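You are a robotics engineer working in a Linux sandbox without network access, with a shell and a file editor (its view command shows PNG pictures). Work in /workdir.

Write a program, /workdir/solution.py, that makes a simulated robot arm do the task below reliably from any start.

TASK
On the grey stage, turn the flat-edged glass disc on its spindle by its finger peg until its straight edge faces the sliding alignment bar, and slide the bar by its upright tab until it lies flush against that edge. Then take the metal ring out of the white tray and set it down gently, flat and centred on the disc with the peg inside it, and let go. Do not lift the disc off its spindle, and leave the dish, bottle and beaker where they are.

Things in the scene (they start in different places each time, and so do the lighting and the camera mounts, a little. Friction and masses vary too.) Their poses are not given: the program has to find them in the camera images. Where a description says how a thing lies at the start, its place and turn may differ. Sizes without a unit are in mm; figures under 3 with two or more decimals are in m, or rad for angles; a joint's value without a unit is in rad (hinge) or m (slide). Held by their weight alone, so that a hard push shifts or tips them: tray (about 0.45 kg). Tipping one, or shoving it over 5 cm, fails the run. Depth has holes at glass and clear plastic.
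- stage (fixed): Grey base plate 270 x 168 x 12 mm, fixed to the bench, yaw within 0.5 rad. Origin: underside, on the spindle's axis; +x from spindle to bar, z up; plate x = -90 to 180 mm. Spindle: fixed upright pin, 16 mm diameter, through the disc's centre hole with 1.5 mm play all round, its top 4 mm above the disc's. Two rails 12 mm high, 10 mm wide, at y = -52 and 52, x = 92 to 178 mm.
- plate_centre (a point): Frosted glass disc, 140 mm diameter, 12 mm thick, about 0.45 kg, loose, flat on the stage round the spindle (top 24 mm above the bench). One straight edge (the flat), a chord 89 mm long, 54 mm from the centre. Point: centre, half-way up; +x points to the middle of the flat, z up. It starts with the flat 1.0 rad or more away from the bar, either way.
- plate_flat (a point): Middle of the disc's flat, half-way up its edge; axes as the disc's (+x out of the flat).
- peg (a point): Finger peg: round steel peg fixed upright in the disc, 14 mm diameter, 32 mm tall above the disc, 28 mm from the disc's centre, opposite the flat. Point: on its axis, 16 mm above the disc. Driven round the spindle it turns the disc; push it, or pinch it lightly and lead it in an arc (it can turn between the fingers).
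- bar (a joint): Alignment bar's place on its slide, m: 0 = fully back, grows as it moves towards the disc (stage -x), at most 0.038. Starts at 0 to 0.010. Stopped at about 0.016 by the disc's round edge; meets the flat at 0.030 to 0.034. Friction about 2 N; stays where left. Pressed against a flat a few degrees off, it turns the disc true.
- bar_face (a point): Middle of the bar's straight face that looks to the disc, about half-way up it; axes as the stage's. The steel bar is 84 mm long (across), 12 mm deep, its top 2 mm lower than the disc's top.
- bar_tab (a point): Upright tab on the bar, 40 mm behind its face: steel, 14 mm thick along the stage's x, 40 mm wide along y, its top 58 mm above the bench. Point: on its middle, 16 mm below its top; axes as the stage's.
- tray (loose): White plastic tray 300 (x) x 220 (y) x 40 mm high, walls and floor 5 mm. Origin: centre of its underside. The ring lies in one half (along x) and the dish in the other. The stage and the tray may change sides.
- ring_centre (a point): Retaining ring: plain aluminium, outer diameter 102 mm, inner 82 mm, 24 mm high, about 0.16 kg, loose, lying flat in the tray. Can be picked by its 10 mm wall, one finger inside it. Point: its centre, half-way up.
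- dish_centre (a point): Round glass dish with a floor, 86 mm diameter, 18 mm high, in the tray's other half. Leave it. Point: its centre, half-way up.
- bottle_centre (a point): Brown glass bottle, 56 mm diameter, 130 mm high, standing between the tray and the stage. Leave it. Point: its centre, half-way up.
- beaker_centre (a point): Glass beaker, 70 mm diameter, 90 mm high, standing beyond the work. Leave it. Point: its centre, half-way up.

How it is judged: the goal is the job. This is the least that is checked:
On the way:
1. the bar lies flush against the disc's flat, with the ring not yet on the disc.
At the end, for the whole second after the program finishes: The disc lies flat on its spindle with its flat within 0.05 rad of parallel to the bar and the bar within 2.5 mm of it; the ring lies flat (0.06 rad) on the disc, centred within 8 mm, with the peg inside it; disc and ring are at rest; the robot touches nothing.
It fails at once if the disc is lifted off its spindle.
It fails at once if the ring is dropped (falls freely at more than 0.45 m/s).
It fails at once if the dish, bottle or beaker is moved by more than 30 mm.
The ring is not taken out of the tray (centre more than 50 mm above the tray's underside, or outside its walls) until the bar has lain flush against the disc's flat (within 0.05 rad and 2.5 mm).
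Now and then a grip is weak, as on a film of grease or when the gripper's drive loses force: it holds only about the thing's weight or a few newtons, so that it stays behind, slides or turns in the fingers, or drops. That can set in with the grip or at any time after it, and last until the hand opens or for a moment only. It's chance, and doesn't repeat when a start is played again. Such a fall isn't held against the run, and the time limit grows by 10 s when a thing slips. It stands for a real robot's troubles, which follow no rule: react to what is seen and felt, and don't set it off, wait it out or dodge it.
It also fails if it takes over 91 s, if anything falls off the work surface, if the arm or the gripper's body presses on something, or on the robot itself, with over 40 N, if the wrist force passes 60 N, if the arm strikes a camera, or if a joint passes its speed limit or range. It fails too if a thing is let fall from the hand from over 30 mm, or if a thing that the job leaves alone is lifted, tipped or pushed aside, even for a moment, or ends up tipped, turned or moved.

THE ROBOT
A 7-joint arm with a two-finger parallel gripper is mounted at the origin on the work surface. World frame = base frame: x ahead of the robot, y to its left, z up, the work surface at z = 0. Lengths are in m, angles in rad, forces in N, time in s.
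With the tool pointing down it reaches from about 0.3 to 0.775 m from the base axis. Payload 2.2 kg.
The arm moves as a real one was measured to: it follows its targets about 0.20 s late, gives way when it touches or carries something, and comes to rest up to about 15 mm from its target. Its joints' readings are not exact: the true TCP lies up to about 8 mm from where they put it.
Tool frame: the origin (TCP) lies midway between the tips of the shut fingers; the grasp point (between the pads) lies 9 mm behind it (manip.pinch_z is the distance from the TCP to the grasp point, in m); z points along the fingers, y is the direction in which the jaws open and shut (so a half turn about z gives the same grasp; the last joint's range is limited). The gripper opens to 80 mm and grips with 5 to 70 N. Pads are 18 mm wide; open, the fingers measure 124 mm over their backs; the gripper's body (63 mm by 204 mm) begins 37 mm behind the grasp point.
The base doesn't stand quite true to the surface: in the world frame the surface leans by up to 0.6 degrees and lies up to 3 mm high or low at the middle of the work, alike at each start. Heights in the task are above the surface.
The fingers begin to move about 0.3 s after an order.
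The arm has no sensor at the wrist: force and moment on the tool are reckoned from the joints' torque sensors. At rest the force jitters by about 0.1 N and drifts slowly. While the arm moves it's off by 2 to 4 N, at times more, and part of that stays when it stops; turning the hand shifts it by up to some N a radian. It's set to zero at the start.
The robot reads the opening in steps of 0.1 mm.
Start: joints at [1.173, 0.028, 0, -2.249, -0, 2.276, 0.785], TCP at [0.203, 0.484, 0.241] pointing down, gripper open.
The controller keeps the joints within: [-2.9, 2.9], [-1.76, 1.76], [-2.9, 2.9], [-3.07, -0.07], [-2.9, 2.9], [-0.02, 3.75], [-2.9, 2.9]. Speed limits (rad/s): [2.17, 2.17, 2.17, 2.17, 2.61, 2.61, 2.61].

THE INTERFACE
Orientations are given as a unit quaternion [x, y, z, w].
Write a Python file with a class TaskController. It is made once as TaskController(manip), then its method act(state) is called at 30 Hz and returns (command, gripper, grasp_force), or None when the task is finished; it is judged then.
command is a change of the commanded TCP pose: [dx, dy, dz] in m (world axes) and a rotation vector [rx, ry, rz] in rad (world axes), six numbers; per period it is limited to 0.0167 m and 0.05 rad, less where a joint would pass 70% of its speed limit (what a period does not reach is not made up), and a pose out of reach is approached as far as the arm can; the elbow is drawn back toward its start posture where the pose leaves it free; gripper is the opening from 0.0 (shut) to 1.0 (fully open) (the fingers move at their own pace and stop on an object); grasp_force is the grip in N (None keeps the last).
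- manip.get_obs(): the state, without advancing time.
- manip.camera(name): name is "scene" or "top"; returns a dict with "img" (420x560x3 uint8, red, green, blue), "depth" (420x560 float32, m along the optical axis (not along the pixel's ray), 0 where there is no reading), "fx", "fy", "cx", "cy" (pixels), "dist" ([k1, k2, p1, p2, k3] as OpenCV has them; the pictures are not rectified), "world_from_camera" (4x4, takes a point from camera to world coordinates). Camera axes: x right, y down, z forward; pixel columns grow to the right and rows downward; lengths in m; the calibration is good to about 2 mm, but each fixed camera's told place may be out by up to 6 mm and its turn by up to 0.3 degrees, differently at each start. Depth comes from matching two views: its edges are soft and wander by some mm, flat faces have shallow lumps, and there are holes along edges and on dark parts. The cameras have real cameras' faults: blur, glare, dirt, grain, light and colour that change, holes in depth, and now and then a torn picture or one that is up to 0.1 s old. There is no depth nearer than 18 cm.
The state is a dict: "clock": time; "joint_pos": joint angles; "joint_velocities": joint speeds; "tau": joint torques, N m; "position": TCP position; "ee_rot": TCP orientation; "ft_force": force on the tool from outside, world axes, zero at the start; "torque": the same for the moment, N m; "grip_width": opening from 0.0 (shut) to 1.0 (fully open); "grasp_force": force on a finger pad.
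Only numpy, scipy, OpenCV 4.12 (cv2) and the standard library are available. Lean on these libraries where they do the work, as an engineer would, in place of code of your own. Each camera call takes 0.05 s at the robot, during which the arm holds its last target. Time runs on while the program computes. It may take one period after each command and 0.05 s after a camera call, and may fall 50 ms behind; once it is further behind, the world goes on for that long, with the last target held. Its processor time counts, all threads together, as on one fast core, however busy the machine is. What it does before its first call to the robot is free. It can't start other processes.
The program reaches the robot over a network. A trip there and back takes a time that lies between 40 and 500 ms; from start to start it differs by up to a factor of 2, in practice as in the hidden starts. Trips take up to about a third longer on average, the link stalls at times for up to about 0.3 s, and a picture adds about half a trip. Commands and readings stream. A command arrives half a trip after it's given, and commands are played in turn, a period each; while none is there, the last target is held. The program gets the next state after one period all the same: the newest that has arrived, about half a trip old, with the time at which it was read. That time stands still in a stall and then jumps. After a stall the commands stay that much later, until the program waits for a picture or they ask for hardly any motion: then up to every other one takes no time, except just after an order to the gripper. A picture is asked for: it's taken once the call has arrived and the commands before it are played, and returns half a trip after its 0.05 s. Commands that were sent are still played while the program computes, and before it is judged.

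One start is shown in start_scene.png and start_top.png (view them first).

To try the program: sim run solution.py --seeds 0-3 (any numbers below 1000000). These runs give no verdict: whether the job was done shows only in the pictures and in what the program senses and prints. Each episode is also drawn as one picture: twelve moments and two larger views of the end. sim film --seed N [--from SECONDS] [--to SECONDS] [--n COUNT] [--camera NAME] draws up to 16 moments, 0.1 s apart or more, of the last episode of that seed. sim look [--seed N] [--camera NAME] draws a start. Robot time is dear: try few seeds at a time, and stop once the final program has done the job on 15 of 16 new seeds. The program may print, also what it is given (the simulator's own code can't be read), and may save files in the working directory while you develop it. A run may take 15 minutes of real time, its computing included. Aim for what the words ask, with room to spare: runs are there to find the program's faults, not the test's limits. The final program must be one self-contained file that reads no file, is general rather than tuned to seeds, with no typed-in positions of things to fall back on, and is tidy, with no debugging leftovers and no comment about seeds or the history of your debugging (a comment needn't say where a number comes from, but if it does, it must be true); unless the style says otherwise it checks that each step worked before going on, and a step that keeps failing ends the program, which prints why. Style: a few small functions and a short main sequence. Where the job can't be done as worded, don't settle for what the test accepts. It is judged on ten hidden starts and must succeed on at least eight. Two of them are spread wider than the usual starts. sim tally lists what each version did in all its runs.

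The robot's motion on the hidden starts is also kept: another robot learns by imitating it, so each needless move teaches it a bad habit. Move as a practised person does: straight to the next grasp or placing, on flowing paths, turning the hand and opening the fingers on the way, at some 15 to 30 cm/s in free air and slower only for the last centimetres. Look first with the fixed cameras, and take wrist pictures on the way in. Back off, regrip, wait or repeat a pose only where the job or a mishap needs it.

```bash
cd /workdir; ls -la; sim --help; nproc; python3 -c "import cv2,scipy,numpy;print(cv2.__version__,scipy.__version__,numpy.__version__)"; pip list 2>/dev/null
```

View /workdir/start_scene.png

View /workdir/start_top.png

```text
total 844
drwxr-xr-x  3 agent agent   4096 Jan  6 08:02 .
drwxr-xr-x 23 root  root    4096 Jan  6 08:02 ..
drwxr-xr-x  2 agent agent   4096 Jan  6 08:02 pics
-rw-r--r--  1 agent agent 591126 Jan  1  1970 start_scene.png
-rw-r--r--  1 agent agent 254284 Jan  1  1970 start_top.png
usage: sim [-h] {run,look,film,tally} ...

positional arguments:
  {run,look,film,tally}

options:
  -h, --help            show this help message and exit
4
4.12.0 1.16.1 2.3.5
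```

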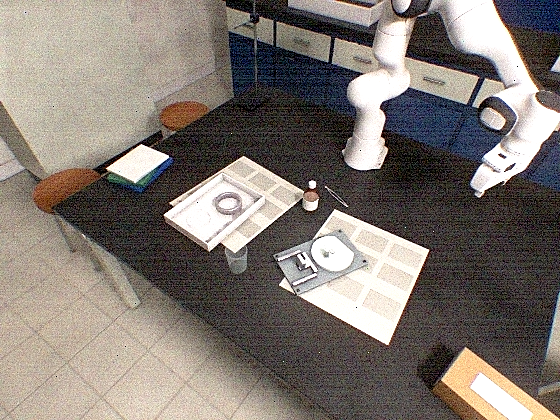

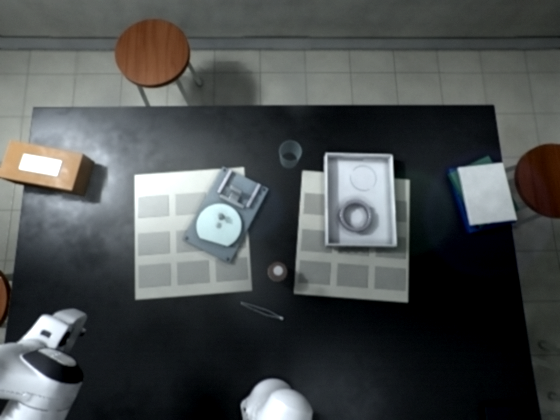

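```bash
cd /workdir; for c in run look film tally; do sim $c --help; done; ls pics; python3 -c "import matplotlib" ; python3 --version
```

```text
usage: sim run [-h] [--seeds SEEDS] [--film] program

positional arguments:
  program

options:
  -h, --help     show this help message and exit
  --seeds SEEDS
  --film
usage: sim look [-h] [--seed SEED] [--camera CAMERA]

options:
  -h, --help       show this help message and exit
  --seed SEED
  --camera CAMERA
usage: sim film [-h] [--seed SEED] [--from START] [--to STOP] [--n N]
                [--camera CAMERA]

options:
  -h, --help       show this help message and exit
  --seed SEED
  --from START
  --to STOP
  --n N
  --camera CAMERA
usage: sim tally [-h] [program]

positional arguments:
  program

options:
  -h, --help  show this help message and exit
Python 3.13.15
Traceback (most recent call last):
  File "<string>", line 1, in <module>
    import matplotlib
ModuleNotFoundError: No module named 'matplotlib'
```

```bash
cd /workdir; mkdir -p data; cat > cap.py <<'E'
import numpy as np, pickle, time, os
class TaskController:
    def __init__(s, manip):
        s.m=manip
    def act(s, st):
        d={'st':st,'top':[],'scene':[]}
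        print([a for a in dir(s.m) if not a.startswith('_')], s.m.pinch_z)
        for i in range(4):
            for n in ('top','scene'):
                d[n].append(s.m.camera(n)); print(round(s.m.get_obs()['clock'],3),end=' ')
        k=len(os.listdir('data'))
        h=int(abs(d['top'][0]['world_from_camera'][0,3])*1e7)
        pickle.dump(d,open(f'data/cap_{h}.pkl','wb'))
        print(h, st)
        return None
E
time sim run cap.py --seeds 0-7; ls data pics
```

```text
seed 0: ran (2.87 s)
  peaks (forces smoothed over 0.04 s; joint_speed as a share of its limit): {'wrist_N': 0.04, 'joint_speed': 0.0}
  printed:
    ['MotionError', 'camera', 'get_obs', 'pinch_z'] 0.0088
    0.133 0.367 0.542 0.717 0.942 1.125 1.317 1.508 3224155 {'clock': 0.0, 'joint_pos': array([ 1.17289856e+00,  2.84584575e-02,  1.02935703e-04, -2.24892321e+00,
            8.30097487e-08,  2.27618309e+00,  7.85402991e-01]), 'joint_velocities': array([-0.00210368, -0.00057413, -0.00153095, -0.00051714,  0.00075019,
            0.00341013,  0.00036999]), 'tau': array([ 9.71762715e-02, -2.94602098e+01,  1.24563282e-01,  2.08717826e+01,
            4.72710467e-01,  2.27195713e+00,  2.33539970e-02]), 'position': array([0.20330853, 0.48384246, 0.24065902]), 'ee_rot': array([ 8.32883968e-01,  5.53447320e-01, -4.99961118e-04,  3.30429774e-04]), 'ft_force': array([0., 0., 0.]), 'torque': array([-0.00170309, -0.00110162, -0.00256172]), 'grasp_force': 0.0, 'grip_width': 1.000136645962733}
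seed 1: ran (2.58 s)
  peaks (forces smoothed over 0.04 s; joint_speed as a share of its limit): {'wrist_N': 0.04, 'joint_speed': 0.0}
  printed:
    ['MotionError', 'camera', 'get_obs', 'pinch_z'] 0.0088
    0.117 0.3 0.467 0.617 0.767 0.933 1.1 1.25 3047769 {'clock': 0.0, 'joint_pos': array([ 1.17290044e+00,  2.84601825e-02,  1.00310710e-04, -2.24892508e+00,
            6.14727799e-07,  2.27618807e+00,  7.85399270e-01]), 'joint_velocities': array([-0.00179829,  0.00020145,  0.00245343,  0.00128952,  0.00101234,
            0.00182493,  0.0009683 ]), 'tau': array([ 9.77114621e-02, -2.94562274e+01,  1.26477732e-01,  2.08765231e+01,
            4.76257873e-01,  2.27348662e+00,  2.32916445e-02]), 'position': array([0.2033089 , 0.48384249, 0.24065774]), 'ee_rot': array([ 8.32883240e-01,  5.53448418e-01, -4.99478475e-04,  3.29909284e-04]), 'ft_force': array([0., 0., 0.]), 'torque': array([ 0.00252793, -0.00578379,  0.00171119]), 'grasp_force': 0.0, 'grip_width': 1.000136645962733}
seed 2: ran (2.6 s)
  peaks (forces smoothed over 0.04 s; joint_speed as a share of its limit): {'wrist_N': 0.04, 'joint_speed': 0.0}
  printed:
    ['MotionError', 'camera', 'get_obs', 'pinch_z'] 0.0088
    0.217 0.35 0.508 0.658 0.817 0.95 1.108 1.267 3161723 {'clock': 0.0, 'joint_pos': array([ 1.17290297e+00,  2.84602469e-02,  1.01521310e-04, -2.24892338e+00,
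           -1.43313644e-06,  2.27618958e+00,  7.85400525e-01]), 'joint_velocities': array([ 0.00128654,  0.00103469,  0.00145014, -0.00203964,  0.00075453,
            0.00075934,  0.00032275]), 'tau': array([ 9.71044288e-02, -2.94598828e+01,  1.20525830e-01,  2.08717392e+01,
            4.73801467e-01,  2.27222740e+00,  1.90464812e-02]), 'position': array([0.20330769, 0.4838441 , 0.24065857]), 'ee_rot': array([ 8.32882184e-01,  5.53450008e-01, -4.97746769e-04,  3.29675195e-04]), 'ft_force': array([0., 0., 0.]), 'torque': array([ 0.00063665,  0.00332145, -0.00180899]), 'grasp_force': 0.0, 'grip_width': 1.000136645962733}
seed 3: ran (2.78 s)
  peaks (forces smoothed over 0.04 s; joint_speed as a share of its limit): {'wrist_N': 0.04, 'joint_speed': 0.0}
  printed:
    ['MotionError', 'camera', 'get_obs', 'pinch_z'] 0.0088
    0.133 0.342 0.517 0.7 0.883 1.058 1.25 1.442 3291964 {'clock': 0.0, 'joint_pos': array([ 1.17290115e+00,  2.84599083e-02,  9.96413102e-05, -2.24892360e+00,
            3.14806307e-06,  2.27618708e+00,  7.85401118e-01]), 'joint_velocities': array([ 1.96436656e-04,  1.44685428e-03, -2.13517134e-04, -1.55339536e-03,
           -2.57249048e-04, -1.03096042e-03,  5.04071410e-05]), 'tau': array([ 1.01147528e-01, -2.94581822e+01,  1.22604958e-01,  2.08681023e+01,
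            4.73697934e-01,  2.27453885e+00,  2.41227731e-02]), 'position': array([0.20330879, 0.48384298, 0.24065844]), 'ee_rot': array([ 8.32884195e-01,  5.53446980e-01, -4.99687102e-04,  3.28902744e-04]), 'ft_force': array([0., 0., 0.]), 'torque': array([-0.00168245, -0.00233891, -0.0035766 ]), 'grasp_force': 0.0, 'grip_width': 1.000136645962733}
seed 4: ran (2.93 s)
  peaks (forces smoothed over 0.04 s; joint_speed as a share of its limit): {'wrist_N': 0.04, 'joint_speed': 0.0}
  printed:
    ['MotionError', 'camera', 'get_obs', 'pinch_z'] 0.0088
    0.158 0.342 0.525 0.75 0.958 1.125 1.383 1.583 3058119 {'clock': 0.0, 'joint_pos': array([ 1.17290088e+00,  2.84602618e-02,  1.00989789e-04, -2.24892209e+00,
            1.00736842e-06,  2.27618695e+00,  7.85397033e-01]), 'joint_velocities': array([-6.19105210e-04, -6.36613849e-04, -7.60145221e-04, -2.46078699e-05,
            5.43710240e-04, -1.78612676e-04,  4.49924069e-05]), 'tau': array([ 9.85335558e-02, -2.94631057e+01,  1.21149687e-01,  2.08724695e+01,
            4.71886325e-01,  2.27747006e+00,  1.80817631e-02]), 'position': array([0.20330869, 0.48384362, 0.2406589 ]), 'ee_rot': array([ 8.32882381e-01,  5.53449711e-01, -4.98819556e-04,  3.29280057e-04]), 'ft_force': array([0., 0., 0.]), 'torque': array([ 0.00664323, -0.00477145,  0.00713407]), 'grasp_force': 0.0, 'grip_width': 1.000136645962733}
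seed 5: ran (2.63 s)
  peaks (forces smoothed over 0.04 s; joint_speed as a share of its limit): {'wrist_N': 0.04, 'joint_speed': 0.0}
  printed:
    ['MotionError', 'camera', 'get_obs', 'pinch_z'] 0.0088
    0.1 0.467 0.608 0.742 0.892 1.033 1.175 1.308 3147860 {'clock': 0.0, 'joint_pos': array([ 1.17290129e+00,  2.84582659e-02,  1.00500358e-04, -2.24892647e+00,
            1.36493550e-06,  2.27618459e+00,  7.85396463e-01]), 'joint_velocities': array([-0.00103962, -0.00156043,  0.00083367, -0.00054969,  0.00066328,
           -0.00239421, -0.00116583]), 'tau': array([ 1.00194574e-01, -2.94640729e+01,  1.24799552e-01,  2.08662693e+01,
            4.71167704e-01,  2.27123840e+00,  2.49791243e-02]), 'position': array([0.20330788, 0.48384167, 0.24065784]), 'ee_rot': array([ 8.32882309e-01,  5.53449816e-01, -5.00868712e-04,  3.30486619e-04]), 'ft_force': array([0., 0., 0.]), 'torque': array([-0.00056143,  0.00150277,  0.00240896]), 'grasp_force': 0.0, 'grip_width': 1.000136645962733}
seed 6: ran (2.81 s)
  peaks (forces smoothed over 0.04 s; joint_speed as a share of its limit): {'wrist_N': 0.04, 'joint_speed': 0.0}
  printed:
    ['MotionError', 'camera', 'get_obs', 'pinch_z'] 0.0088
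    0.133 0.292 0.45 0.625 0.792 0.95 1.308 1.467 3419375 {'clock': 0.0, 'joint_pos': array([ 1.17289839e+00,  2.84579567e-02,  1.00432372e-04, -2.24892440e+00,
           -2.05867271e-06,  2.27618926e+00,  7.85399720e-01]), 'joint_velocities': array([ 0.00012238, -0.0008001 , -0.00046782,  0.00012986,  0.00016781,
           -0.0003062 ,  0.00024277]), 'tau': array([ 1.01910762e-01, -2.94564338e+01,  1.24733234e-01,  2.08724970e+01,
            4.69408016e-01,  2.27426869e+00,  2.05112617e-02]), 'position': array([0.20331039, 0.48384267, 0.2406593 ]), 'ee_rot': array([ 8.32883419e-01,  5.53448149e-01, -4.97214399e-04,  3.29623618e-04]), 'ft_force': array([0., 0., 0.]), 'torque': array([0.00292265, 0.00106358, 0.00135554]), 'grasp_force': 0.0, 'grip_width': 1.000136645962733}
seed 7: ran (2.81 s)
  peaks (forces smoothed over 0.04 s; joint_speed as a share of its limit): {'wrist_N': 0.04, 'joint_speed': 0.0}
  printed:
    ['MotionError', 'camera', 'get_obs', 'pinch_z'] 0.0088
    0.117 0.308 0.492 0.675 0.858 1.025 1.192 1.467 3016741 {'clock': 0.0, 'joint_pos': array([ 1.17289908e+00,  2.84603260e-02,  1.00031317e-04, -2.24892719e+00,
            1.02254202e-06,  2.27618520e+00,  7.85399621e-01]), 'joint_velocities': array([ 7.92417887e-05,  4.74092848e-04,  1.91241772e-03, -1.71400643e-03,
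            5.12320686e-04,  1.05674426e-03, -7.37059312e-04]), 'tau': array([ 1.05347610e-01, -2.94626441e+01,  1.18110011e-01,  2.08761822e+01,
            4.71593521e-01,  2.26767572e+00,  2.36466896e-02]), 'position': array([0.20330908, 0.48384079, 0.2406565 ]), 'ee_rot': array([ 8.32883863e-01,  5.53447477e-01, -5.01697965e-04,  3.31202134e-04]), 'ft_force': array([0., 0., 0.]), 'torque': array([-0.0035676 ,  0.00238917,  0.00647241]), 'grasp_force': 0.0, 'grip_width': 1.000136645962733}
8 run
data:
cap_3016741.pkl
cap_3047769.pkl
cap_3058119.pkl
cap_3147860.pkl
cap_3161723.pkl
cap_3224155.pkl
cap_3291964.pkl
cap_3419375.pkl

pics:

real	0m35.342s
user	0m0.067s
sys	0m0.012s
```

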